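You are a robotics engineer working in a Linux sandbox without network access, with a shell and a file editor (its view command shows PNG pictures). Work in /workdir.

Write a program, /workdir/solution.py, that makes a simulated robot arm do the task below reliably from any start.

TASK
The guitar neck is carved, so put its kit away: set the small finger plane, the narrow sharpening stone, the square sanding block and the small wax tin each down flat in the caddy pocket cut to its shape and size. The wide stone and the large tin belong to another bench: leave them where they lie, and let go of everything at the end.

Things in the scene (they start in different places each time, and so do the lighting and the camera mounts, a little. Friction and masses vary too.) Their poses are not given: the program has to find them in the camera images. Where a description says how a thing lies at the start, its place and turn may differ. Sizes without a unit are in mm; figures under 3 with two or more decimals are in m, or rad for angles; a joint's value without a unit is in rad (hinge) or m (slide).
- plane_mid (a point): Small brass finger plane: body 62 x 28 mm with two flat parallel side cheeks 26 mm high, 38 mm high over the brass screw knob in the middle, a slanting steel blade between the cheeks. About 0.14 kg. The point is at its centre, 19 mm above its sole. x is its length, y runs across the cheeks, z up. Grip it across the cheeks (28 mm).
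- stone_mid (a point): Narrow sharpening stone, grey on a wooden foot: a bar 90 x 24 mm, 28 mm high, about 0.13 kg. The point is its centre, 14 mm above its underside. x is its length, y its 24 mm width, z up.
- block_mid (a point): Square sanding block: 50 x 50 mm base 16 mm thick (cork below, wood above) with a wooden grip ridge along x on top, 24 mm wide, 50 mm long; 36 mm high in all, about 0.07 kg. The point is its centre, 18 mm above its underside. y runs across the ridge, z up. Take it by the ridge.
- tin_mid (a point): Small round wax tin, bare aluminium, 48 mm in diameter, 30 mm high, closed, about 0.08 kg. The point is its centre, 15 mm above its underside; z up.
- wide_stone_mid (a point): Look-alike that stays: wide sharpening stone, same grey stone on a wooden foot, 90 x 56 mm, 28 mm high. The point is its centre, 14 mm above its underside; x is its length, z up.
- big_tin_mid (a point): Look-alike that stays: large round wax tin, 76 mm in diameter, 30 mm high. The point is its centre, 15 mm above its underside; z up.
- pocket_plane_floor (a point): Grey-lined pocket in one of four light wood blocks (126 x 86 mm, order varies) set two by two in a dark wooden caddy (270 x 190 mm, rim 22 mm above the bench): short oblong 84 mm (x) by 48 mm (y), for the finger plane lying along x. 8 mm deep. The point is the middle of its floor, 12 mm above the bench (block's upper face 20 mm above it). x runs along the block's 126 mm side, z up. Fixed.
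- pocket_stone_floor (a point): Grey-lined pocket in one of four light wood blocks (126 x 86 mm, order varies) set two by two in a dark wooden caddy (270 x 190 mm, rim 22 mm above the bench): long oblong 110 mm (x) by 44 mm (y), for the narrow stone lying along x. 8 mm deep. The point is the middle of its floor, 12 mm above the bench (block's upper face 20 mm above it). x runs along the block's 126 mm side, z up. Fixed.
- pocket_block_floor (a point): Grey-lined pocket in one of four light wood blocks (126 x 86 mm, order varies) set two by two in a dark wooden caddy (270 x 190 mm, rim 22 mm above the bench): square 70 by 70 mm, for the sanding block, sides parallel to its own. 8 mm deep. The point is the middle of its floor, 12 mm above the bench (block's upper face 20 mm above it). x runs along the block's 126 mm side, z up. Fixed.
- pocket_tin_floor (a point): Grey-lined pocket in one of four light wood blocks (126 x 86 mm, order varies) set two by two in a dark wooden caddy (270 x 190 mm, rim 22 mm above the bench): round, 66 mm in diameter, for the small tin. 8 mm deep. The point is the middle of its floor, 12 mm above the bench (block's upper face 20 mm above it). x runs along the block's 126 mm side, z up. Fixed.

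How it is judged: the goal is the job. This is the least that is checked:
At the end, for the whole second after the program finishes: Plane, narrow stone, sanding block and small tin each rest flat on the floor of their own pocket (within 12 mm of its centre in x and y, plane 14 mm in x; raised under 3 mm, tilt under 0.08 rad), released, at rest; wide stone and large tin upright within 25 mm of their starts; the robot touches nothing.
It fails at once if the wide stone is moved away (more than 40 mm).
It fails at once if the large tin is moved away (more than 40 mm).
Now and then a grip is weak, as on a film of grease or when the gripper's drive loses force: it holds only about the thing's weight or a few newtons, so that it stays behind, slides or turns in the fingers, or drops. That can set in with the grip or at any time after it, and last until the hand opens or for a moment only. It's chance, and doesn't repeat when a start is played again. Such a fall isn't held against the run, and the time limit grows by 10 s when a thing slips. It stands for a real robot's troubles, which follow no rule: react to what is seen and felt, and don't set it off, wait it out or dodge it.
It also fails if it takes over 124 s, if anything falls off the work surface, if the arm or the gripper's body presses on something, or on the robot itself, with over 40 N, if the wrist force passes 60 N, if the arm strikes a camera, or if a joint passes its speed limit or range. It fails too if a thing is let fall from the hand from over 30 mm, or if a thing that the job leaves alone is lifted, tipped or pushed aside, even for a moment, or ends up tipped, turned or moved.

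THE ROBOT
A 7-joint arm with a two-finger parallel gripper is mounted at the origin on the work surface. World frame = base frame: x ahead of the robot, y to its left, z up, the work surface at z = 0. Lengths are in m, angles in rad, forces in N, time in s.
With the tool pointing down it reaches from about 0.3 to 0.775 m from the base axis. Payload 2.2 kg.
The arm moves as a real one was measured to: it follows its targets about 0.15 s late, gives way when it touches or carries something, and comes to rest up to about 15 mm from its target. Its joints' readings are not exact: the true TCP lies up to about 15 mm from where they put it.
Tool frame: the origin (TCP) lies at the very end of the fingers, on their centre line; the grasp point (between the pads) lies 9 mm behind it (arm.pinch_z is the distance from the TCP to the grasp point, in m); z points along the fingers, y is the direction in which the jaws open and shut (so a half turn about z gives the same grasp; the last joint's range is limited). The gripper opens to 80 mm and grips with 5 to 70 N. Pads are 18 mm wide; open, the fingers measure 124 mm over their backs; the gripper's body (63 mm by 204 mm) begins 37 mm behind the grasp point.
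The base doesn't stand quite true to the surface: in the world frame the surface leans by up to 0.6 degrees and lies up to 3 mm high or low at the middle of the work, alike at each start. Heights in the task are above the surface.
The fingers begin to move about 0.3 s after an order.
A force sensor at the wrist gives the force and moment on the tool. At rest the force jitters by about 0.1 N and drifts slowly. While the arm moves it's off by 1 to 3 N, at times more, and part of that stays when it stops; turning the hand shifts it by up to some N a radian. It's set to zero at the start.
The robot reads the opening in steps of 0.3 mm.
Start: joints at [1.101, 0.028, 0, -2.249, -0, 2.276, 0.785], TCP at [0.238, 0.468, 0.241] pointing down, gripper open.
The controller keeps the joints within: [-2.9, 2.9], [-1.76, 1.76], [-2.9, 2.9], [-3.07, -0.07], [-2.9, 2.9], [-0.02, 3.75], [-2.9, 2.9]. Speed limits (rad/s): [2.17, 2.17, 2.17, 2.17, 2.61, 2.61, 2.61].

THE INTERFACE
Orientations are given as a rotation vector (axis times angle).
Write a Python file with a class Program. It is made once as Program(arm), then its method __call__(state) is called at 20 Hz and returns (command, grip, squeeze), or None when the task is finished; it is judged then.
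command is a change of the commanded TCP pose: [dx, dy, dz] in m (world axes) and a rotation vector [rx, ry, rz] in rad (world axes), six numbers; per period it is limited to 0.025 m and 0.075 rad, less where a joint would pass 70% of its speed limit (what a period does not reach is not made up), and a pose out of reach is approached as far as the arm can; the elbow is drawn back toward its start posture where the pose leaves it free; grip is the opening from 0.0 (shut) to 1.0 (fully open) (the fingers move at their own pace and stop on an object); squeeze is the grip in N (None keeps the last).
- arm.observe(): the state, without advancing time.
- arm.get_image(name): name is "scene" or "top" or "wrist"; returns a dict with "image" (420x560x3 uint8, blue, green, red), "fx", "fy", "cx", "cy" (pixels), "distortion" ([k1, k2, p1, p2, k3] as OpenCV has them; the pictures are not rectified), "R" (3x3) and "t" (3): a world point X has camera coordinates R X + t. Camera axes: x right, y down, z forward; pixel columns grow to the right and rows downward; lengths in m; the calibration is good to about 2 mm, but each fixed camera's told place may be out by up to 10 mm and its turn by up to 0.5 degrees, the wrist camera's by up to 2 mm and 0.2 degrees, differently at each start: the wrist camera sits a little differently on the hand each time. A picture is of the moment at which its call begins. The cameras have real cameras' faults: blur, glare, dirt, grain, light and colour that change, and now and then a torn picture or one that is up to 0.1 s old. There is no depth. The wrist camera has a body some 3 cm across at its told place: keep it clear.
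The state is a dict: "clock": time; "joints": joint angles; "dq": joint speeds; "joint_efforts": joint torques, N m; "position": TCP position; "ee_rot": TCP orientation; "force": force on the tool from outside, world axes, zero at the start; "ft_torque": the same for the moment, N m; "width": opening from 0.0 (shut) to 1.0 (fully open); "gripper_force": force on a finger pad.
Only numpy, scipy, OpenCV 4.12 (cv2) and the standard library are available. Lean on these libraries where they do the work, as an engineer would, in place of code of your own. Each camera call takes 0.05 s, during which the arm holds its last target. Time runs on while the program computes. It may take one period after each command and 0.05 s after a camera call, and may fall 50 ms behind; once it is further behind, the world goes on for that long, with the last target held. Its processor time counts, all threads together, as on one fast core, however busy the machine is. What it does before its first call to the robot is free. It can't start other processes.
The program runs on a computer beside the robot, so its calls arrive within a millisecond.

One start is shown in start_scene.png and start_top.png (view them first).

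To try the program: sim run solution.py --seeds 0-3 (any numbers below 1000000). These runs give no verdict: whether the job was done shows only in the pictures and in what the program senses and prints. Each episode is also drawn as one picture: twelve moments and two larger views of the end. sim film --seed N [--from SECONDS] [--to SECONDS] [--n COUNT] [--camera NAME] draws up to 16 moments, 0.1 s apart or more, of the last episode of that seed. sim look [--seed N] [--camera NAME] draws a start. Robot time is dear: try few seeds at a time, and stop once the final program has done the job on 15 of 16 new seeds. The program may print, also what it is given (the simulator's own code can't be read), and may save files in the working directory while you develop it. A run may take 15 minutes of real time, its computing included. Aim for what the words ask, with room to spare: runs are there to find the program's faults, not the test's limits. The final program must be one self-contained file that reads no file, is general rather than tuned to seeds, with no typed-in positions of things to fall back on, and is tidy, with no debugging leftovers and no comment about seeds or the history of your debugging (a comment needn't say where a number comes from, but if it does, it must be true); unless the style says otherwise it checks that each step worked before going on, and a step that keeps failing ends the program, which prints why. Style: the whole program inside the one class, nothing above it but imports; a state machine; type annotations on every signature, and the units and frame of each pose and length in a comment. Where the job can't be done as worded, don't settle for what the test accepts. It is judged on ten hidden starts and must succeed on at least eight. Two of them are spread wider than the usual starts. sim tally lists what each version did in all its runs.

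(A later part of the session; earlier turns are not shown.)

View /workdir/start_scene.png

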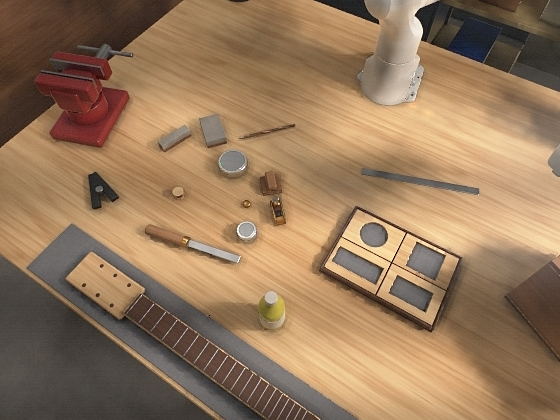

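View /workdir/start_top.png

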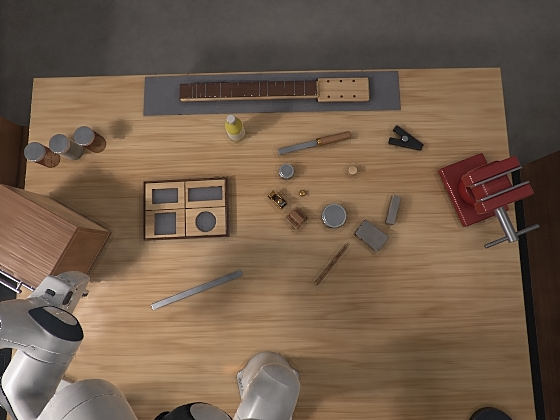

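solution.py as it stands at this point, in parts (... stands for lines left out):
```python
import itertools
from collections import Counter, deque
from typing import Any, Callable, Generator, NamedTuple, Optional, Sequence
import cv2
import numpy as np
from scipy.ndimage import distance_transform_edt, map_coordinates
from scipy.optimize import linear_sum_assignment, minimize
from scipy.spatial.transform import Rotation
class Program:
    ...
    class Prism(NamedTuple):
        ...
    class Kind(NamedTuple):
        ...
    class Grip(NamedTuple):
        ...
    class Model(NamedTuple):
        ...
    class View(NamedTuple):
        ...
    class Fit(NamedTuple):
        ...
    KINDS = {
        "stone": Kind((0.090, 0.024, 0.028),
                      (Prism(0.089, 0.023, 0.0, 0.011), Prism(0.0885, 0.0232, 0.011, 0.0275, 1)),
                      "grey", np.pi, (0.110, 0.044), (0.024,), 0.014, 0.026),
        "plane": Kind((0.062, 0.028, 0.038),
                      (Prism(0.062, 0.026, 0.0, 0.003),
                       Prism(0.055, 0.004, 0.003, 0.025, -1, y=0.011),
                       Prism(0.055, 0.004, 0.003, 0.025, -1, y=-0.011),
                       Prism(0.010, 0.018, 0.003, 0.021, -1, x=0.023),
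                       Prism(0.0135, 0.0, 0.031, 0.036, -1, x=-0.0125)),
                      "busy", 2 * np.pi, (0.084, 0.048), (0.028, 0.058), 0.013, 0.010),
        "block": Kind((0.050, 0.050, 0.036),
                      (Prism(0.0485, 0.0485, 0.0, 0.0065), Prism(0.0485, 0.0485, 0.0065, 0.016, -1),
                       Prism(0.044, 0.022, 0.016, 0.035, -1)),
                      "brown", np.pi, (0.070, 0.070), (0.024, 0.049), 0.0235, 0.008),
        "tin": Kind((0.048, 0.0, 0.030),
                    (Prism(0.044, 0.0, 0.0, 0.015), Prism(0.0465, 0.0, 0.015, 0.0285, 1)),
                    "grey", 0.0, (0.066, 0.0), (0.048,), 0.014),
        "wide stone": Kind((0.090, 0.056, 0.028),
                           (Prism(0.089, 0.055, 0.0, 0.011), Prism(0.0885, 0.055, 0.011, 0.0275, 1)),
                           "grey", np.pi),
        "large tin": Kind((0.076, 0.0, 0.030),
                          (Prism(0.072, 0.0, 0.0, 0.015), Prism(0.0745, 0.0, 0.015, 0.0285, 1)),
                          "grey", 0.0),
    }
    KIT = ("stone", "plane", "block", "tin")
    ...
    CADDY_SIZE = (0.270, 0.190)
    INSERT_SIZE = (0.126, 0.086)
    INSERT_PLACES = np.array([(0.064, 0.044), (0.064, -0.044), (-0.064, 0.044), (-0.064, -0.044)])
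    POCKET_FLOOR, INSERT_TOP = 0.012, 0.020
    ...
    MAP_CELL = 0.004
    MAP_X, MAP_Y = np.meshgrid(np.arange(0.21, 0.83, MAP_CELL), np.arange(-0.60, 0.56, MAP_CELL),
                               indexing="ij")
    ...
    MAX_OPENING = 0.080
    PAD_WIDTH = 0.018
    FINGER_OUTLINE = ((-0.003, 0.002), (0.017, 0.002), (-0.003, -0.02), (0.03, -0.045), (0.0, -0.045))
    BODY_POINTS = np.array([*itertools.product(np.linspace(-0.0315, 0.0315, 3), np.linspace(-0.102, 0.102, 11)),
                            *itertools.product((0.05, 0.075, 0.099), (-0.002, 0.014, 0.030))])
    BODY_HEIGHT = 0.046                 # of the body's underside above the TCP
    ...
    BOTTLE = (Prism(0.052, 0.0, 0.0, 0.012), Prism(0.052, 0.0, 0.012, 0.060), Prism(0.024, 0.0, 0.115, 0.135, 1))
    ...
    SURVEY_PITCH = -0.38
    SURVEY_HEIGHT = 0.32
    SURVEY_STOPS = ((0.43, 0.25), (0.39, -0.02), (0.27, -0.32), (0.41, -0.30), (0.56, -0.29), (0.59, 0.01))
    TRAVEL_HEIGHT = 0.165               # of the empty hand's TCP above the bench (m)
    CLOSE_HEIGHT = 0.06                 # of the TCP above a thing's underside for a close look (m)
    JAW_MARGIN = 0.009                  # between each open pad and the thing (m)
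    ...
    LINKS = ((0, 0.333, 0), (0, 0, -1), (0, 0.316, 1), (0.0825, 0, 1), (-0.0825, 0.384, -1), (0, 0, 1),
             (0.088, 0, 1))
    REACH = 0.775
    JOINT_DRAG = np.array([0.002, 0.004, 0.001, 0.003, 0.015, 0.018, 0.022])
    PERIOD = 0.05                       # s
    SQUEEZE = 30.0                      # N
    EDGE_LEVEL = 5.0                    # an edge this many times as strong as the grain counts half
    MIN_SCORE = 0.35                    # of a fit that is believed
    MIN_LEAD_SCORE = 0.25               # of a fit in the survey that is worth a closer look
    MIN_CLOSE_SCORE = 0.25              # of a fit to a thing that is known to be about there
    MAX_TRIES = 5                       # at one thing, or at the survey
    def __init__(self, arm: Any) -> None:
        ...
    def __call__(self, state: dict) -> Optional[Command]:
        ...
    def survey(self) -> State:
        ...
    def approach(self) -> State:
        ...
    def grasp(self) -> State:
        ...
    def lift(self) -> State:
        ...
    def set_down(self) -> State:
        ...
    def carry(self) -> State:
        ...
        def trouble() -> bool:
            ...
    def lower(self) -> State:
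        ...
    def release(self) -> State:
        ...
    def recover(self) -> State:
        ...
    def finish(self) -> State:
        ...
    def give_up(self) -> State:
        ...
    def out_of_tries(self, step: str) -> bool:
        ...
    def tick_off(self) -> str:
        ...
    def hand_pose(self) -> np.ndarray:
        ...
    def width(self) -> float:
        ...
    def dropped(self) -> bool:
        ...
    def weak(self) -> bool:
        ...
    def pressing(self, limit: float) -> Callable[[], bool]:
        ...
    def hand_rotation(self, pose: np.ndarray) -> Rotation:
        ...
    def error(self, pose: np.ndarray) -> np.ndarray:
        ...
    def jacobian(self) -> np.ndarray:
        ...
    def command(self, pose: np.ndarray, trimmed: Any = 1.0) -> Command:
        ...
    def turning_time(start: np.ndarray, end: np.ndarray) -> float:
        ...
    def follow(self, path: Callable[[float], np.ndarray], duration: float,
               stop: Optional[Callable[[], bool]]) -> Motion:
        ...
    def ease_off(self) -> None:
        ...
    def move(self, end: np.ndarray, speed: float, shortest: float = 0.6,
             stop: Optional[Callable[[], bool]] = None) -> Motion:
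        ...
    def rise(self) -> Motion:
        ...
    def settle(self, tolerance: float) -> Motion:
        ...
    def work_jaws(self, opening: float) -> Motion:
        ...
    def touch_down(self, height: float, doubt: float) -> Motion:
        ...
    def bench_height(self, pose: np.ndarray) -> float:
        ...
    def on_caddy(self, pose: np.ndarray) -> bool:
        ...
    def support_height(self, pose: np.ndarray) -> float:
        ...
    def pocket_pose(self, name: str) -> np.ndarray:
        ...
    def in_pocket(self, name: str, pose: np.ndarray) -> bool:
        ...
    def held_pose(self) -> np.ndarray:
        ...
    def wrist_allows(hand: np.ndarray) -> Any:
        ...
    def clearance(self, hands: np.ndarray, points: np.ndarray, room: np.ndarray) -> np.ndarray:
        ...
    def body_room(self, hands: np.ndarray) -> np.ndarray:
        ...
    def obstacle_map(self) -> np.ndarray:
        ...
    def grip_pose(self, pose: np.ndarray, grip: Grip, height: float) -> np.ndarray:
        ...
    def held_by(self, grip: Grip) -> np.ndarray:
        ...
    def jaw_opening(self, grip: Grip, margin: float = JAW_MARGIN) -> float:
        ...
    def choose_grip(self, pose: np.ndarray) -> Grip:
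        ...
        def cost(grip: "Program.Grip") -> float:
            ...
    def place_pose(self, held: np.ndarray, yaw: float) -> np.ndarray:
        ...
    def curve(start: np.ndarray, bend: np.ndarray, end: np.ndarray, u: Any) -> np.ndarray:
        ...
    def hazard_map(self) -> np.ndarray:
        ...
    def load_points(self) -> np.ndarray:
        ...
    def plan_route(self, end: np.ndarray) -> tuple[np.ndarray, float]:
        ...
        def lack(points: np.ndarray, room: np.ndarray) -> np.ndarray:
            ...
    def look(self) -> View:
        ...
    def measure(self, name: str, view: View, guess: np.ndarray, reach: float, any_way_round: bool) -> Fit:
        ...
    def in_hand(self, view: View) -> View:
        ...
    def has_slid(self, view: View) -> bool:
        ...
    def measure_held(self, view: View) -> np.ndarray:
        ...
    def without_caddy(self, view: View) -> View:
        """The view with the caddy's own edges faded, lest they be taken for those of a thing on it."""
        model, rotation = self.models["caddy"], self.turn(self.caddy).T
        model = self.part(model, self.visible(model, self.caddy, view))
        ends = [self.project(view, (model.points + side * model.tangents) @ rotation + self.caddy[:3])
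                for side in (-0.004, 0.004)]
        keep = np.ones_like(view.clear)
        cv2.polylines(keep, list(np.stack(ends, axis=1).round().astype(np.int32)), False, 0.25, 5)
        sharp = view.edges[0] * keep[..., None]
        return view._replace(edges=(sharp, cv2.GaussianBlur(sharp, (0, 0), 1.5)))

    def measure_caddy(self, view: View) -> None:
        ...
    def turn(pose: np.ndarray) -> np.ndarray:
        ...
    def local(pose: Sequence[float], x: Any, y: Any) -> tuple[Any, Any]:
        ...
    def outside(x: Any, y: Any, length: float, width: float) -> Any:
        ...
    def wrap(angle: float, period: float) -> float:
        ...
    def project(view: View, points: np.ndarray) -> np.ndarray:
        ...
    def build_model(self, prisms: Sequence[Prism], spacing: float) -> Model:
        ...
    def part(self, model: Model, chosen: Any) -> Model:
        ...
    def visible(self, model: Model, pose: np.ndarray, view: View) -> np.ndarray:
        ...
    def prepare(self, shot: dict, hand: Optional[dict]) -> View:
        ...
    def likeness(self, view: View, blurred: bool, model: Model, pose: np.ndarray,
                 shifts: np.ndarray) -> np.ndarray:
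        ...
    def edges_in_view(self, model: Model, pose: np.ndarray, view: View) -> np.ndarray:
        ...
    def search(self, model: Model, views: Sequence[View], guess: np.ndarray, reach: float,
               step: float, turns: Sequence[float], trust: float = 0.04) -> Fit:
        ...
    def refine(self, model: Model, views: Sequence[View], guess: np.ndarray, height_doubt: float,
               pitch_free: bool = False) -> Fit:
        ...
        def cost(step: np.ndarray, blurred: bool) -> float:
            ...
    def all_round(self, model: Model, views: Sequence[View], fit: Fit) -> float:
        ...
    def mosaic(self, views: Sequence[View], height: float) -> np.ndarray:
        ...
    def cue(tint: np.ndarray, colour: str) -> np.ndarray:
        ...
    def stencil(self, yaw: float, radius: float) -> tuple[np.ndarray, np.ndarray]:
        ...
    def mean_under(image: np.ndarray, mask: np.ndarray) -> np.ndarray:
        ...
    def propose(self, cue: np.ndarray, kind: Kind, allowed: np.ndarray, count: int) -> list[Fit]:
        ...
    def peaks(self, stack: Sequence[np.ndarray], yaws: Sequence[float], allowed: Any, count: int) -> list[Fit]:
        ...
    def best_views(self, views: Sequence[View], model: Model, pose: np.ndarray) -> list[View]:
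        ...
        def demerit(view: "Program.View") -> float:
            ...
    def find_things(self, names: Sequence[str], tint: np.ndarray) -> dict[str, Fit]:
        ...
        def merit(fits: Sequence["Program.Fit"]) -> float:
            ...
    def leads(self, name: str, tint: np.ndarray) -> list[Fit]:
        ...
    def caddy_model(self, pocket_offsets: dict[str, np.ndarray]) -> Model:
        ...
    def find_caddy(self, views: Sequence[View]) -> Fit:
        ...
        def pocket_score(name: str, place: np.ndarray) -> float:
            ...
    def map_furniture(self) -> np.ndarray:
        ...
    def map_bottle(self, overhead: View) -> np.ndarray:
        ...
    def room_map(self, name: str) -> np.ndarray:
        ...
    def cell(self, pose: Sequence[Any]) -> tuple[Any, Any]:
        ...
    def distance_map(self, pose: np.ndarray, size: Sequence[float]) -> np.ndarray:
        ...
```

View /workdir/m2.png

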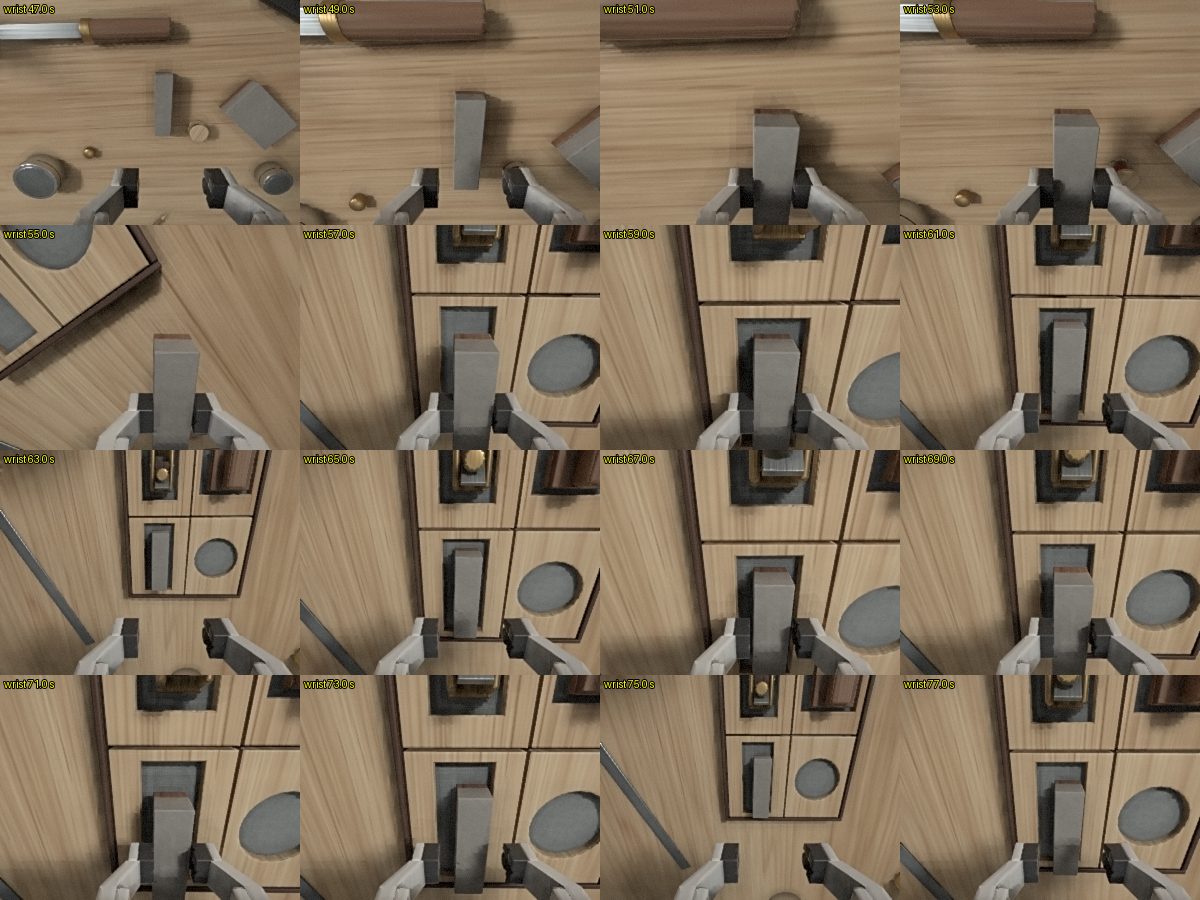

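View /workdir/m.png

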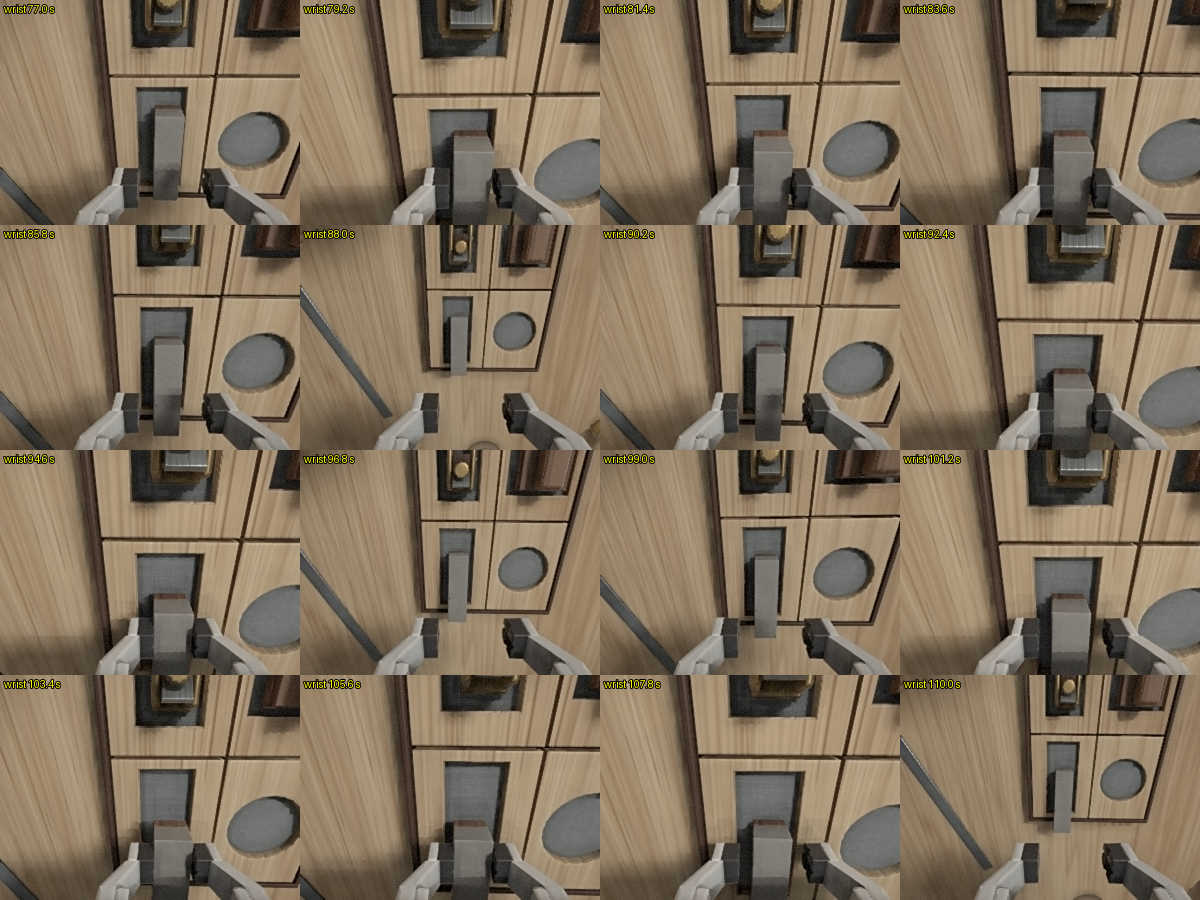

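```bash
cd /workdir && (cat solution.py dev/wrap.py; cat <<'E'

Logged = Program
class Program(Logged):
    def __call__(s, st):
        r=Logged.__call__(s,st)
        if r is not None and st['clock']>92: s.save(); return None
        return r
E
) > dev/cut.py; sim run dev/cut.py --seeds 603 > dev/out.txt; f=$(grep -o 'data/run_[0-9]*.pkl' dev/out.txt); echo $f; python3 dev/show.py $f | awk '$1>46' | cut -c1-120; cat dev/show.py dev/t8.py
```

View /workdir/m.png

```text
data/run_1799224936252044705.pkl
46.2    measure stone [ 636.3 -264.9    8.1   -4.5    0. ] 1.22
46.2    grasp [0.0, 0.0, 0.0, 0.024] room 0.183 0.122
47.8    measure stone [ 637.3 -263.3    6.3   -4.2    0. ] 1.24
48.1 -> grasp stone w=42.0 err=[ -0.9   1.3  -1.8  -5.9   2.5 -11.3] z=69.7 F=[-0.3 -0.4 -0. ]
50.3 -> lift stone w=23.5 err=[-1.1  0.3 -0.7 -3.8  2.7 -3.9] z=21.3 F=[-0.7 -0.1  0.7]
51.6    ROUTE stone h=70 body 0.052 load 0.103 furn 0.121 bottle [766.  24.]
51.6 -> carry stone w=23.5 err=[-0.7  0.7  3.4 -4.4 -3.7 -3.9] z=47.6 F=[-0.1 -0.2 -1.2]
55.9 -> lower stone w=23.5 err=[  0.4  -3.3  -2.2   1.8 -10.8  10.2] z=71.8 F=[-0.1 -0.1 -0.8]
56.3    caddy caddy [514.2 327.    8.2  86.2   0. ] 0.75
58.7 -> release stone w=23.5 err=[0.2 0.4 0.  2.5 2.9 8.1] z=34.3 F=[-0.7 -0.8  2.8]
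61.6    caddy caddy [514.6 326.2  10.3  85.8   0. ] 0.74
61.6    POCKET stone False [ 8.3 -1.7  0.1] -0.3
61.6    POCKET stone False [ 9.2 -1.4  6.5] 0.3
61.6    measure stone [468.  274.6  28.8  86.1   0. ] 0.92
61.6    POCKET stone False [ 9.2 -1.4  6.5] 0.3
61.6    grasp [0.0, 0.0, 0.0, 0.024] room 0.113 0.122
61.6 -> approach stone w=41.7 err=[ 2.2  1.4 -2.4 -0.4 -1.4 -8.5] z=176.0 F=[ 0.  -0.4 -0.2]
62.5    caddy caddy [514.7 325.9  10.4  85.8   0. ] 0.76
62.5    POCKET stone False [ 8.3 -1.7  0.5] -0.6
62.5    POCKET stone False [10.4 -1.6 13.4] -0.3
62.5    measure stone [468.4 275.6  35.8  85.5   0. ] 0.83
62.5    POCKET stone False [10.4 -1.6 13.4] -0.3
62.5    grasp [0.0, 0.0, 0.0, 0.024] room 0.112 0.122
64.1    caddy caddy [514.1 327.6   8.7  86.1   0. ] 0.77
64.1    POCKET stone False [ 8.  -1.  -0.1] -0.5
64.1    POCKET stone False [ 8.8 -0.6  3.5] -0.4
64.1    measure stone [467.1 275.5  24.2  85.7   0. ] 0.71
64.1    POCKET stone False [ 8.8 -0.6  3.5] -0.4
64.3 -> grasp stone w=42.0 err=[-0.1 -0.8  0.3 -3.5 -5.9 -6.5] z=95.4 F=[-0.  -0.1  0.3]
66.8 -> lift stone w=23.5 err=[-0.5 -0.6 -0.5 -5.3  2.1 -4.5] z=38.9 F=[-0.  -0.1 -0. ]
68.2    ROUTE stone h=70 body 0.261 load 0.325 furn 0.112 bottle [766.  24.]
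68.2 -> carry stone w=23.5 err=[ 0.2 -0.   1.4 -0.8 -2.5 -5.1] z=66.9 F=[-0.1 -0.3 -1. ]
69.4 -> lower stone w=23.5 err=[-2.7 -2.1 -1.6  0.6  3.5 -4.5] z=71.4 F=[-0.  -0.4 -0.9]
69.6    caddy caddy [513.9 327.8   8.6  86.3   0. ] 0.73
71.7 -> release stone w=23.5 err=[-0.2  0.4  0.   0.1  4.2 -6.7] z=38.8 F=[-0.8 -0.6  3.3]
74.4    caddy caddy [514.8 326.1   9.7  85.9   0. ] 0.75
74.4    POCKET stone False [ 7.3 -2.1  0.4] -0.1
74.4    POCKET stone False [ 8.3 -1.7  4.4] -0.1
74.4    measure stone [468.5 273.6  26.2  85.8   0. ] 0.94
74.4    POCKET stone False [ 8.3 -1.7  4.4] -0.1
74.4    grasp [0.0, 0.0, 0.0, 0.024] room 0.114 0.122
74.4 -> approach stone w=41.7 err=[ 1.7  2.5 -3.   3.9  3.8 -5.7] z=176.9 F=[0.1 0.1 0.2]
75.2    caddy caddy [514.6 326.3  10.4  85.9   0. ] 0.77
75.2    POCKET stone False [ 7.9 -2.6  0.4] -1.0
75.2    POCKET stone False [ 9.1 -2.3  6.2] -0.7
75.2    measure stone [469.1 274.4  28.7  85.2   0. ] 0.84
75.2    POCKET stone False [ 9.1 -2.3  6.2] -0.7
75.2    grasp [0.0, 0.0, 0.0, 0.024] room 0.113 0.122
76.9    caddy caddy [514.  327.7   8.7  86.2   0. ] 0.76
76.9    POCKET stone False [ 8.2 -1.8 -0.6] 0.0
76.9    POCKET stone False [ 9.  -1.5  2.4] -0.0
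76.9    measure stone [467.9 275.6  23.   86.2   0. ] 0.73
76.9    POCKET stone False [ 9.  -1.5  2.4] -0.0
77.1 -> grasp stone w=42.0 err=[ 0.2  1.7  0.2  6.1 -3.8 15.9] z=88.3 F=[ 0.3 -0.4  0.4]
79.5 -> lift stone w=23.5 err=[-0.7 -2.1 -0.3  0.2  0.5  7. ] z=37.6 F=[ 0.  -0.1  0.1]
80.8    ROUTE stone h=70 body 0.262 load 0.326 furn 0.112 bottle [766.  24.]
80.8 -> carry stone w=23.5 err=[ 0.5  0.2  1.3  4.6 -3.6  5.2] z=65.9 F=[ 0.3 -0.1 -0.9]
82.0 -> lower stone w=23.5 err=[-3.3 -1.  -1.6  3.1  1.3 -8. ] z=71.3 F=[ 0.1 -0.3 -1. ]
82.2    caddy caddy [513.9 327.7   8.5  86.2   0. ] 0.74
84.2 -> release stone w=23.5 err=[-0.2  0.9  0.   3.   0.4 -8.3] z=44.3 F=[-0.7 -0.1  3. ]
87.0    caddy caddy [515.1 326.    9.2  85.9   0. ] 0.73
87.0    POCKET stone False [ 8.1 -2.5  0.4] 0.7
87.0    POCKET stone False [ 8.7 -2.1  4.2] 0.4
87.0    measure stone [469.3 273.8  25.4  86.3   0. ] 0.90
87.0    POCKET stone False [ 8.7 -2.1  4.2] 0.4
87.0    grasp [0.0, 0.0, 0.0, 0.024] room 0.114 0.122
87.0 -> approach stone w=41.7 err=[ 2.4  2.3 -2.7  5.1  2.1 -8.6] z=176.5 F=[ 0.3 -0.1  0.2]
87.9    caddy caddy [514.8 326.    9.8  85.9   0. ] 0.74
87.9    POCKET stone False [ 8.2 -3.1  0. ] 0.2
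87.9    POCKET stone False [ 8.9 -2.7  3.8] 0.2
87.9    measure stone [469.7 274.   25.6  86.1   0. ] 0.86
87.9    POCKET stone False [ 8.9 -2.7  3.8] 0.2
87.9    grasp [0.0, 0.0, 0.0, 0.024] room 0.113 0.122
89.5    caddy caddy [513.9 327.7   8.5  86.2   0. ] 0.77
89.5    POCKET stone False [ 8.5 -2.4  0.1] 0.7
89.5    POCKET stone False [ 9.1 -2.1  2. ] 0.8
89.5    measure stone [468.4 275.7  22.5  87.    0. ] 0.64
89.5    POCKET stone False [ 9.1 -2.1  2. ] 0.8
89.8 -> grasp stone w=42.0 err=[ 0.2  1.9  0.2  6.1 -3.7 19.1] z=85.2 F=[ 0.1 -0.5  0.4]
import sys,pickle,glob
sys.path.insert(0,'/workdir')
import cv2,numpy as np
from solution import Program
class Arm:
    def observe(s): return dict(position=np.zeros(3),ee_rot=np.array([np.pi,0,0]))
def draw(p,sh,name,pose,im=None):
    v=p.prepare(sh,sh['st'])
    K=np.array([[sh['fx'],0,sh['cx']],[0,sh['fy'],sh['cy']],[0,0,1]])
    if im is None: im=cv2.undistort(sh['image'],K,sh['distortion'])
    m=p.models[name]
    for u in p.project(v,(m.points@p.turn(pose).T+pose[:3])[p.edges_in_view(m,pose,v)]): cv2.circle(im,tuple(np.round(u).astype(int)),1,(255,0,0) if name!='caddy' else (0,200,0),-1)
    return im
def load(f):
    r=pickle.load(open(f,'rb')); p=Program(Arm()); p.pocket_offsets=r['offs']
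    p.models['caddy']=p.caddy_model(r['offs']); return r,p
if __name__=='__main__':
    f=sys.argv[1] if len(sys.argv)>1 else sorted(glob.glob('data/run_*'))[-1]
    r,p=load(f); print('\n'.join(r['text'])); ims={}
    for i,what,name,pose,sc in r['fits']:
        if what!='find': ims[i]=draw(p,r['shots'][i],name,pose,ims.get(i)); cv2.putText(ims[i],f"{i} {r['shots'][i]['state']} {r['shots'][i]['st']['clock']:.1f}",(90,40),0,.7,(0,0,0),2)
    L=[cv2.resize(v[10:,80:520],(330,308),interpolation=cv2.INTER_AREA) for v in ims.values()]
    while len(L)%6: L.append(L[0]*0)
    cv2.imwrite('m.png',np.vstack([np.hstack(L[i:i+6]) for i in range(0,len(L),6)]))
import sys; sys.path.insert(0,'dev')
from show import *
np.set_printoptions(suppress=True,linewidth=200,precision=1)
for f in sys.argv[1:] or sorted(glob.glob('data/run_*.pkl'))[1:]:
  r,p=load(f); print(f); rng=np.random.default_rng(0)
  for i,what,name,pose,sc in r['fits']:
    if what in('caddy','find') and name=='caddy': p.caddy=pose; p.heights=p.heights or [(*pose[:3],1)]
    if what=='measure':
      sh=r['shots'][i]; v=p.prepare(sh,sh['st']); p.name=name; out=[]
      for k in range(3):
        g=pose+np.r_[rng.uniform(-.003,.003,2),0,rng.uniform(-.03,.03),0]; ft=p.measure(name,v,g,.012,False); out.append(p.turn(ft.pose).T@(ft.pose-pose)[:3]*1000)
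      print(f"{i:3} {sh['state']:9}{name:6} z={sh['st']['position'][2]:.2f}",*out,f'{ft.score:.2f} {p.all_round(p.models[name],[v],ft):.2f}')
```

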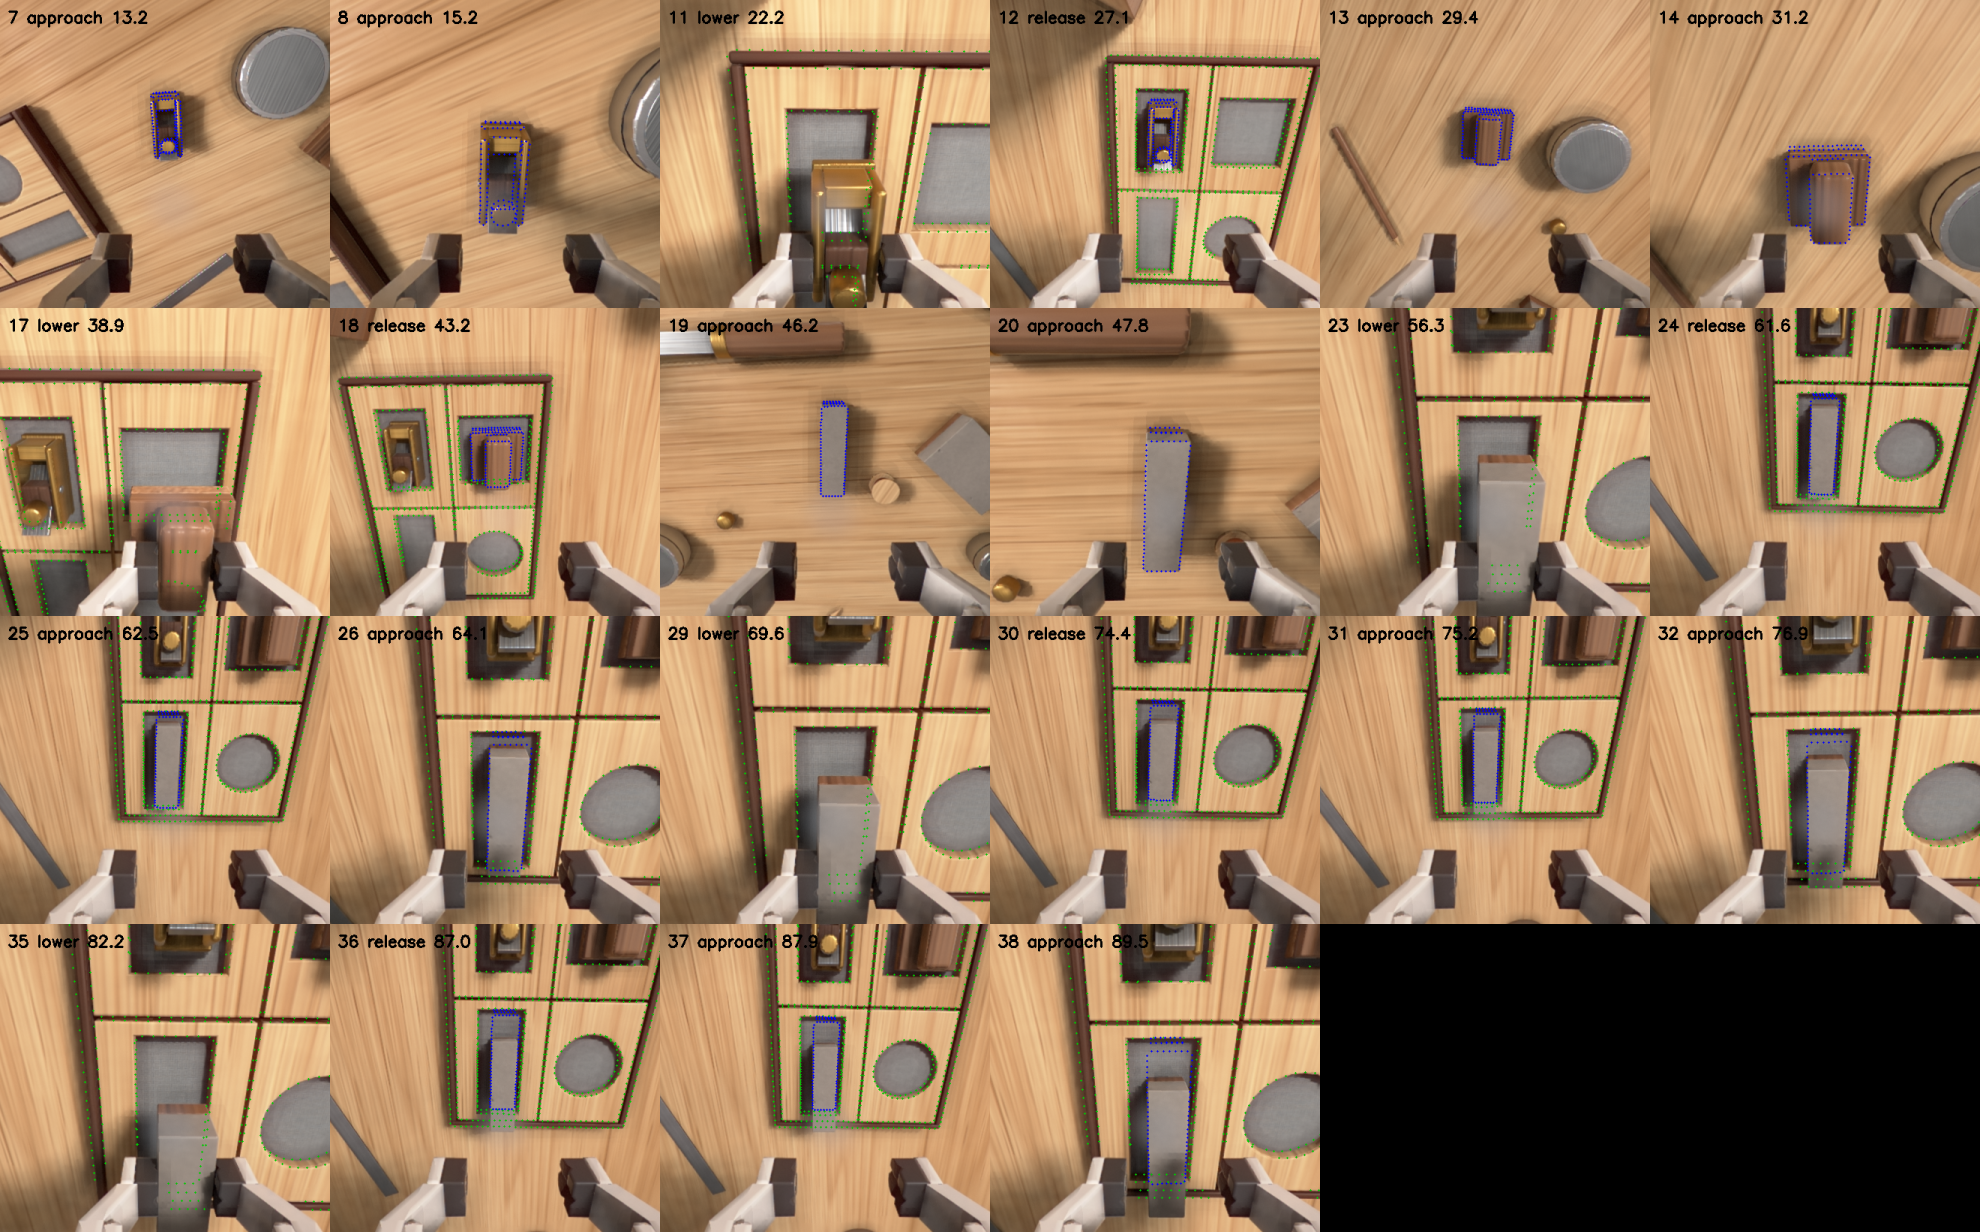

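```bash
cd /workdir && cat > dev/t15.py <<'E'
import sys; sys.path.insert(0,'dev')
from show import *
np.set_printoptions(suppress=True,linewidth=220,precision=1)
src=open('solution.py').read()
vs=[]
for w,k in((5,.25),(9,.25),(11,.15),(13,.25)):
    d={}; exec(src.replace("False, 0.25, 5)",f"False, {k}, {w})"),d); vs.append(d['Program'](Arm()))
for f in sorted(glob.glob('data/run_*.pkl'))[3:]:
  r,p=load(f)
  for i,what,name,pose,sc in r['fits']:
    if name=='caddy': c=pose
    sh=r['shots'][i]
    if what=='measure' and (sh['state']=='release' or (f.endswith('044705.pkl') and i>24)):
      v=p.prepare(sh,sh['st']); out=[]
      for q in vs:
        q.pocket_offsets=p.pocket_offsets; q.models['caddy']=p.models['caddy']; q.caddy=c; q.heights=[(*c[:3],1)]; q.name=name
        P=q.pocket_pose(name); g=P.copy(); g[3]=pose[3]; ft=q.measure(name,v,g,.012,False)
        out.append('%5.1f %5.1f %.2f'%(*(np.array(q.local(P,*ft.pose[:2]))*1000),ft.score))
      L=[l for l in r['log'] if l['state']=='release' and l['clock']<sh['st']['clock'] and l['clock']>sh['st']['clock']-3.2]
      print(f[-10:-4],i,f'{name:6}',' | '.join(out))
E
export OMP_NUM_THREADS=1 OPENBLAS_NUM_THREADS=1; python3 dev/t15.py
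```

```bash
cd /workdir && cat > dev/t16.py <<'E'
import sys,re; sys.path.insert(0,'dev')
from show import *
np.set_printoptions(suppress=True,linewidth=220,precision=1)
for f in sorted(glob.glob('data/run_*.pkl'))[3:]:
  r,p=load(f); o=[]; last={}
  for t in r['text']:
    m=re.search(r'(measure|caddy) (\w+) \[(.*?)\]',t)
    if m: last[m[2]]=np.array(m[3].split(),float)
    m=re.search(r'-> (lift|release) (\w+) .* z=(\S+)',t)
    if m and m[1]=='lift': h=float(m[3])-last[m[2]][2]
    if m and m[1]=='release': o.append(f"{m[2]} {float(m[3])-h-last['caddy'][2]-12:.1f}")
  if o: print(f[-10:-4],o)
r,p=load('data/run_1799224936252044705.pkl')
for i in (23,29,35):
    sh=r['shots'][i]; p.now=sh['st']; p.caddy=[x[3] for x in r['fits'] if x[0]==i][0]; v=p.in_hand(p.without_caddy(p.prepare(sh,sh['st']))); m=p.models['stone']
    for z in(-.011,-.015,-.019):
        g=p.search(m,[v],np.array([0,0,z,0,0]),.024,.0015,[0.]); ft=p.refine(m,[v],g.pose,.003,True); print(i,z,g.pose*1000,ft.pose*1000,ft.score)
E
python3 dev/t16.py
```

```text
049501 14 stone    0.5  -2.3 0.71 |   0.7  -2.5 0.60 |   0.5  -2.5 0.55 |   0.6  -2.5 0.60
049501 20 plane    1.3  -0.3 0.66 |   1.2  -0.2 0.63 |   1.3  -0.3 0.62 |   1.3  -0.2 0.63
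049501 26 block    0.1  -0.2 0.76 |   0.1  -0.3 0.71 |   0.1  -4.0 0.70 |   0.1  -0.3 0.68
049501 32 tin     -0.2  -2.0 0.70 |  -0.3  -1.8 0.67 |  -0.2  -2.1 0.63 |  -0.2  -1.9 0.64
293025 11 stone    1.7  -1.8 0.66 |   1.7  -2.8 0.55 |   1.7  -1.7 0.54 |   1.7  -2.8 0.55
293025 17 plane   -4.7  -1.0 0.71 |  -4.6  -1.0 0.68 |  -4.7  -0.9 0.65 |  -4.6  -0.6 0.64
293025 23 block   -0.9  -4.4 0.54 |  -0.9  -4.3 0.52 |  -0.9  -4.3 0.52 |  -0.9  -4.4 0.52
293025 29 tin     -0.2   0.3 0.60 |  -0.8  -0.2 0.53 |  -0.7  -0.1 0.48 |  -0.8  -0.2 0.49
364765 11 stone    0.1  -1.5 0.84 |  -0.0  -1.2 0.72 |  -0.3  -1.3 0.62 |   0.3  -1.4 0.63
364765 17 plane   -0.6  -2.1 0.70 |  -0.7  -1.8 0.62 |  -0.9  -1.7 0.57 |  -0.7  -1.9 0.58
364765 23 block    2.9  -1.6 0.81 |   2.6  -1.6 0.80 |   2.5  -1.6 0.79 |   2.4  -1.4 0.77
364765 29 tin      0.4  -1.9 0.70 |   0.4  -1.8 0.67 |   0.3  -1.5 0.63 |   0.6  -1.6 0.63
455076 11 stone   -2.2  -3.1 0.77 |  -1.5  -3.4 0.60 |  -1.6  -3.4 0.55 |  -1.5  -3.4 0.59
455076 17 plane   -1.5  -1.9 0.70 |  -1.5  -1.8 0.70 |  -1.6  -1.9 0.68 |  -1.5  -1.9 0.70
455076 23 block   -0.7   1.0 0.86 |  -0.8   1.2 0.83 |  -0.8   1.2 0.81 |  -0.8   1.2 0.82
455076 29 tin     -1.9  -2.8 0.61 |  -1.4  -2.2 0.57 |  -1.4  -2.2 0.51 |  -1.3  -2.2 0.54
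556583 11 stone   -0.2  -0.9 0.82 |  -0.2  -0.9 0.82 |  -0.3  -0.9 0.79 |  -0.3  -0.6 0.76
556583 17 plane    1.5  -1.0 0.81 |   1.4  -1.0 0.79 |   1.3  -1.0 0.78 |   1.3  -1.2 0.76
556583 23 block   -4.2   0.1 0.85 |  -3.5   0.0 0.83 |  -3.6   0.0 0.81 |  -3.9  -0.0 0.81
556583 29 tin     -2.7  -3.2 0.60 |  -3.0  -3.5 0.50 |  -2.5  -3.3 0.44 |  -2.8  -3.3 0.47
541807 14 stone   -0.4   0.1 0.72 |  -0.4   0.2 0.71 |  -0.4   0.1 0.69 |  -0.4   0.1 0.71
541807 20 plane   -1.7  -2.0 0.69 |  -1.4  -1.9 0.68 |  -1.3  -1.5 0.64 |  -1.3  -1.3 0.59
541807 26 block    1.2  -2.8 0.92 |   2.7  -2.6 0.87 |   2.6  -2.2 0.84 |   2.5  -2.0 0.79
541807 32 tin     -4.7   0.4 0.55 |  -6.7   1.5 0.47 |  -6.8   2.0 0.42 |  -6.6   1.9 0.43
727503 11 stone   -0.7  -2.0 0.74 |  -0.3  -2.2 0.70 |  -0.4  -2.2 0.68 |  -0.3  -2.2 0.70
727503 17 plane   -0.1  -2.4 0.83 |   0.1  -2.3 0.76 |  -0.1  -2.1 0.71 |  -0.1  -1.9 0.67
727503 23 block   -1.7  -8.5 0.87 |  -2.1  -5.8 0.77 |  -1.9  -5.1 0.72 |  -1.6  -6.8 0.63
727503 34 tin     -3.7   1.0 0.57 |  -4.7   1.0 0.51 |  -4.5   1.3 0.45 |  -4.2   1.2 0.48
187217 16 stone   -1.0  -2.2 0.68 |  -1.1  -1.8 0.65 |  -1.1  -1.6 0.53 |  -1.0  -2.1 0.55
784778 17 stone   -1.5  -0.2 0.57 |  -0.6  -0.2 0.49 |  -0.5  -0.2 0.47 |  -0.6  -0.2 0.49
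784778 28 plane   -0.2  -5.1 0.55 |   0.4  -4.9 0.49 |  -0.0  -5.1 0.46 |   0.5  -5.0 0.46
784778 34 plane    6.6 -10.4 0.58 |   3.1 -11.6 0.53 |   2.5 -11.6 0.50 |   2.1 -11.4 0.52
445722 16 block    3.7  -0.4 0.97 |   3.6  -0.4 0.96 |   3.7  -0.5 0.96 |   3.6  -0.5 0.96
445722 26 plane    0.6  -0.0 0.79 |   0.8  -0.0 0.74 |   0.7  -0.0 0.74 |   0.7  -0.0 0.74
445722 37 tin     -2.2   1.2 0.61 |  -2.2   1.1 0.57 |  -2.5   0.8 0.54 |  -2.3   1.2 0.56
445722 43 stone   -0.2  -1.2 0.73 |  -0.2  -1.2 0.72 |  -0.3  -1.0 0.68 |  -0.2  -0.6 0.64
575648 22 tin     -1.5   3.3 0.46 |  -1.2   3.3 0.42 |  -1.3   3.4 0.40 |  -1.3   3.3 0.41
575648 32 plane   -0.5  -2.1 0.76 |  -0.7  -2.1 0.76 |  -0.7  -1.9 0.71 |  -0.7  -1.8 0.66
575648 38 stone   -0.6  -1.4 0.64 |  -0.5  -1.4 0.63 |  -0.6  -1.3 0.59 |  -0.5  -1.5 0.56
575648 49 block   -1.5  -3.4 0.87 |  -1.5  -3.4 0.87 |  -1.6  -3.3 0.86 |  -1.4  -3.3 0.82
245469 11 tin     -2.0  -1.8 0.51 |  -2.0  -1.8 0.47 |  -2.1  -1.8 0.43 |  -2.0  -1.8 0.47
245469 17 block    6.5  -8.6 0.80 |   6.1  -8.7 0.79 |   4.3  -9.1 0.75 |   5.1  -8.9 0.74
245469 23 block    0.6  -0.0 0.90 |   0.6  -0.1 0.91 |   0.6  -0.0 0.89 |   0.5  -0.0 0.89
245469 29 stone   -0.4  -1.4 0.52 |  -0.5  -1.4 0.51 |  -0.4  -1.2 0.49 |  -0.6  -0.9 0.48
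245469 35 plane   -2.0  -1.2 0.79 |  -2.0  -1.2 0.77 |  -2.2  -1.2 0.76 |  -2.1  -1.0 0.76
663266 17 tin     -0.9  -2.1 0.82 |  -1.0  -2.1 0.78 |  -0.9  -2.1 0.73 |  -1.0  -2.1 0.76
663266 23 stone    0.5  -1.3 0.88 |   0.5  -1.3 0.87 |   0.4  -0.9 0.81 |   0.6  -0.5 0.73
663266 29 plane   -0.3   0.2 0.68 |  -0.6   0.4 0.68 |  -0.5   0.2 0.67 |  -0.7   0.2 0.66
663266 35 block    0.1  -0.4 0.84 |   1.1  -0.4 0.83 |   1.3  -0.4 0.83 |   0.1  -0.4 0.82
039777 11 block    1.0  -0.4 0.79 |   0.9  -0.4 0.79 |   1.0  -0.4 0.79 |   0.9  -0.4 0.78
039777 17 plane   -1.1  -2.7 0.72 |  -2.2  -2.5 0.67 |  -2.2  -2.5 0.64 |  -2.5  -2.5 0.66
039777 23 tin     -3.4  -2.1 0.57 |  -3.8  -1.9 0.53 |  -3.5  -2.1 0.51 |  -3.6  -1.9 0.52
039777 29 stone    0.5  -1.9 0.82 |   0.4  -1.6 0.77 |   0.3  -1.2 0.63 |   0.3  -1.8 0.61
729298 11 tin      0.5  -1.3 0.46 |   0.6  -1.1 0.44 |   0.5  -1.1 0.39 |   0.5  -1.0 0.42
729298 17 block    4.5  -1.9 0.95 |   4.5  -1.9 0.95 |   4.1  -1.8 0.93 |   4.3  -1.4 0.88
729298 23 stone    0.7  -1.6 0.56 |   0.7  -1.5 0.56 |   0.7  -1.2 0.52 |   0.7  -1.7 0.51
729298 29 plane   -2.1  -2.2 0.76 |  -2.0  -2.2 0.74 |  -2.2  -1.8 0.68 |  -2.2  -2.1 0.64
144944 11 stone    0.7  -3.4 0.77 |   0.7  -4.0 0.69 |   0.7  -4.0 0.64 |   0.7  -4.0 0.69
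144944 17 tin      0.4  -2.3 0.64 |  -3.8  -4.2 0.57 |  -3.2  -4.3 0.54 |  -2.9  -4.1 0.54
144944 23 plane    1.1  -0.5 0.77 |   1.4  -0.5 0.75 |   1.2  -0.5 0.75 |   1.1  -0.4 0.74
144944 29 block   -3.2   1.0 0.63 |  -3.0   0.8 0.61 |  -2.8   1.1 0.58 |  -2.9   0.8 0.58
556313 12 tin     -3.7  -0.7 0.56 |  -3.5  -0.5 0.53 |  -3.4  -0.3 0.51 |  -3.4  -0.4 0.52
556313 18 block   -0.8  -2.3 0.92 |  -0.8  -2.4 0.91 |  -0.8  -2.9 0.88 |  -0.7  -2.3 0.87
556313 24 stone    0.2  -1.8 0.56 |   0.2  -1.7 0.54 |   0.2  -1.4 0.48 |   0.3  -1.9 0.50
556313 30 plane    1.3  -1.8 0.96 |   1.3  -1.9 0.95 |   1.3  -1.7 0.91 |   1.2  -1.6 0.86
837193 14 block    0.9   0.0 0.64 |   0.8   0.0 0.63 |   0.9   0.1 0.62 |   0.8   0.1 0.62
837193 20 plane    0.0  -1.8 0.68 |  -0.2  -1.8 0.63 |  -0.3  -1.6 0.61 |  -0.2  -1.0 0.59
837193 26 tin     -4.0   2.9 0.61 |  -4.1   3.4 0.54 |  -4.1   3.7 0.49 |  -4.0   3.6 0.51
837193 32 stone   -0.5  -2.7 0.92 |  -0.6  -2.0 0.72 |  -0.6  -2.5 0.66 |  -0.5  -2.6 0.70
044705 12 plane    0.9  -1.1 0.80 |   0.9  -1.2 0.80 |   1.2  -1.2 0.79 |   1.4  -1.0 0.77
044705 18 block   -2.4  -1.6 0.72 |  -2.3  -1.6 0.71 |  -2.2  -1.6 0.70 |  -2.5  -1.5 0.69
044705 24 stone    9.2  -1.4 0.92 |  -0.6  -1.4 0.82 |  -0.6  -1.1 0.76 |  -0.5  -1.1 0.68
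044705 25 stone   -0.4  -1.5 0.80 |  -0.5  -1.5 0.80 |  -0.5  -1.2 0.77 |  -0.5  -0.9 0.72
044705 26 stone    0.3  -0.9 0.84 |   0.3  -0.9 0.82 |   0.1  -1.0 0.79 |   0.2  -0.6 0.76
044705 30 stone    8.4  -1.7 0.94 |   7.2  -1.5 0.84 |   6.4  -1.2 0.69 |  -8.6  -1.7 0.66
044705 31 stone    9.1  -2.2 0.84 |  -8.7  -2.1 0.81 |  -8.8  -1.7 0.73 |  -8.5  -2.1 0.69
044705 32 stone    8.9  -1.4 0.73 |  -7.6  -1.6 0.78 |  -8.1  -1.5 0.72 |  -8.3  -1.4 0.67
044705 36 stone    8.9  -2.0 0.88 |   7.6  -1.7 0.68 |   6.6  -2.0 0.56 |   6.0  -2.0 0.53
044705 37 stone    9.0  -2.7 0.87 |   6.9  -2.5 0.69 |   6.2  -2.3 0.56 |   5.5  -2.9 0.53
044705 38 stone   -6.3  -1.8 0.51 |   8.5  -2.3 0.53 |   8.1  -2.3 0.45 |  -5.8  -2.4 0.38
```

```text
049501 ['stone 2.4', 'plane 3.0', 'block 0.9', 'tin 1.5']
293025 ['stone 1.7', 'plane 1.3', 'block -0.5', 'tin 1.3']
364765 ['stone 2.7', 'plane 2.8', 'block 0.7', 'tin 3.3']
455076 ['stone 0.8', 'plane 1.0', 'block 0.6', 'tin 3.5']
556583 ['stone 0.4', 'plane -0.1', 'block -0.8', 'tin 1.9']
541807 ['stone 0.1', 'plane 1.2', 'block 1.7', 'tin 4.0']
727503 ['stone 0.5', 'plane 0.9', 'block 2.4', 'tin 3.7']
187217 ['stone -0.1']
784778 ['stone 4.0', 'plane 3.4', 'plane -0.9']
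445722 ['block 0.2', 'plane 4.6', 'tin -0.9', 'stone 2.2']
575648 ['tin 0.5', 'plane 4.1', 'stone 0.9', 'block -0.0']
245469 ['tin 0.7', 'block 0.6', 'block 3.8', 'stone 0.3', 'plane 1.5']
663266 ['tin -2.1', 'stone 1.4', 'plane 0.2', 'block 1.2']
039777 ['block 2.8', 'plane 0.6', 'tin 0.2', 'stone 7.8']
729298 ['tin 0.7', 'block 0.8', 'stone 0.8', 'plane -2.9']
144944 ['stone 0.8', 'tin 3.1', 'plane 0.5', 'block 0.2']
556313 ['tin 2.7', 'block 3.0', 'stone -0.5', 'plane 0.9']
837193 ['block 0.6', 'plane 0.7', 'tin 2.6', 'stone -0.3']
044705 ['plane 1.7', 'block 6.4', 'stone -0.9', 'stone 3.5', 'stone 9.2']
23 -0.011 [  1.5   1.5 -11.    0.    0. ] [ -0.1   1.1 -12.5  -0.7  30.8] 0.8561101400235362
23 -0.015 [  0.   0. -15.   0.   0.] [ -1.1   0.3 -15.7  -3.   17.4] 0.9015070272377494
23 -0.019 [ -1.5   0.  -19.    0.    0. ] [ -1.4   0.2 -16.8  -3.   11.8] 0.9016433829136857
29 -0.011 [ -4.5   3.  -11.    0.    0. ] [ -6.5   3.  -11.6 -25.   57.6] 0.8120879169619517
29 -0.015 [ -6.    1.5 -15.    0.    0. ] [ -8.1   1.5 -15.6  -9.8  44.6] 0.8061594139250792
29 -0.019 [ 15.    7.5 -19.    0.    0. ] [ 14.2   7.7 -16.   11.5  81.3] 0.4865401211052953
35 -0.011 [ 16.5   9.  -11.    0.    0. ] [ 11.4   7.  -13.7  -9.5 254.8] 0.7158749366437089
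35 -0.015 [ 15.   9. -15.   0.   0.] [ 10.3   7.1 -18.2 -20.3 252.7] 0.718126331950703
35 -0.019 [ 15.    7.5 -19.    0.    0. ] [  9.4   6.  -21.6 -13.5 252.3] 0.6957685740385252
```

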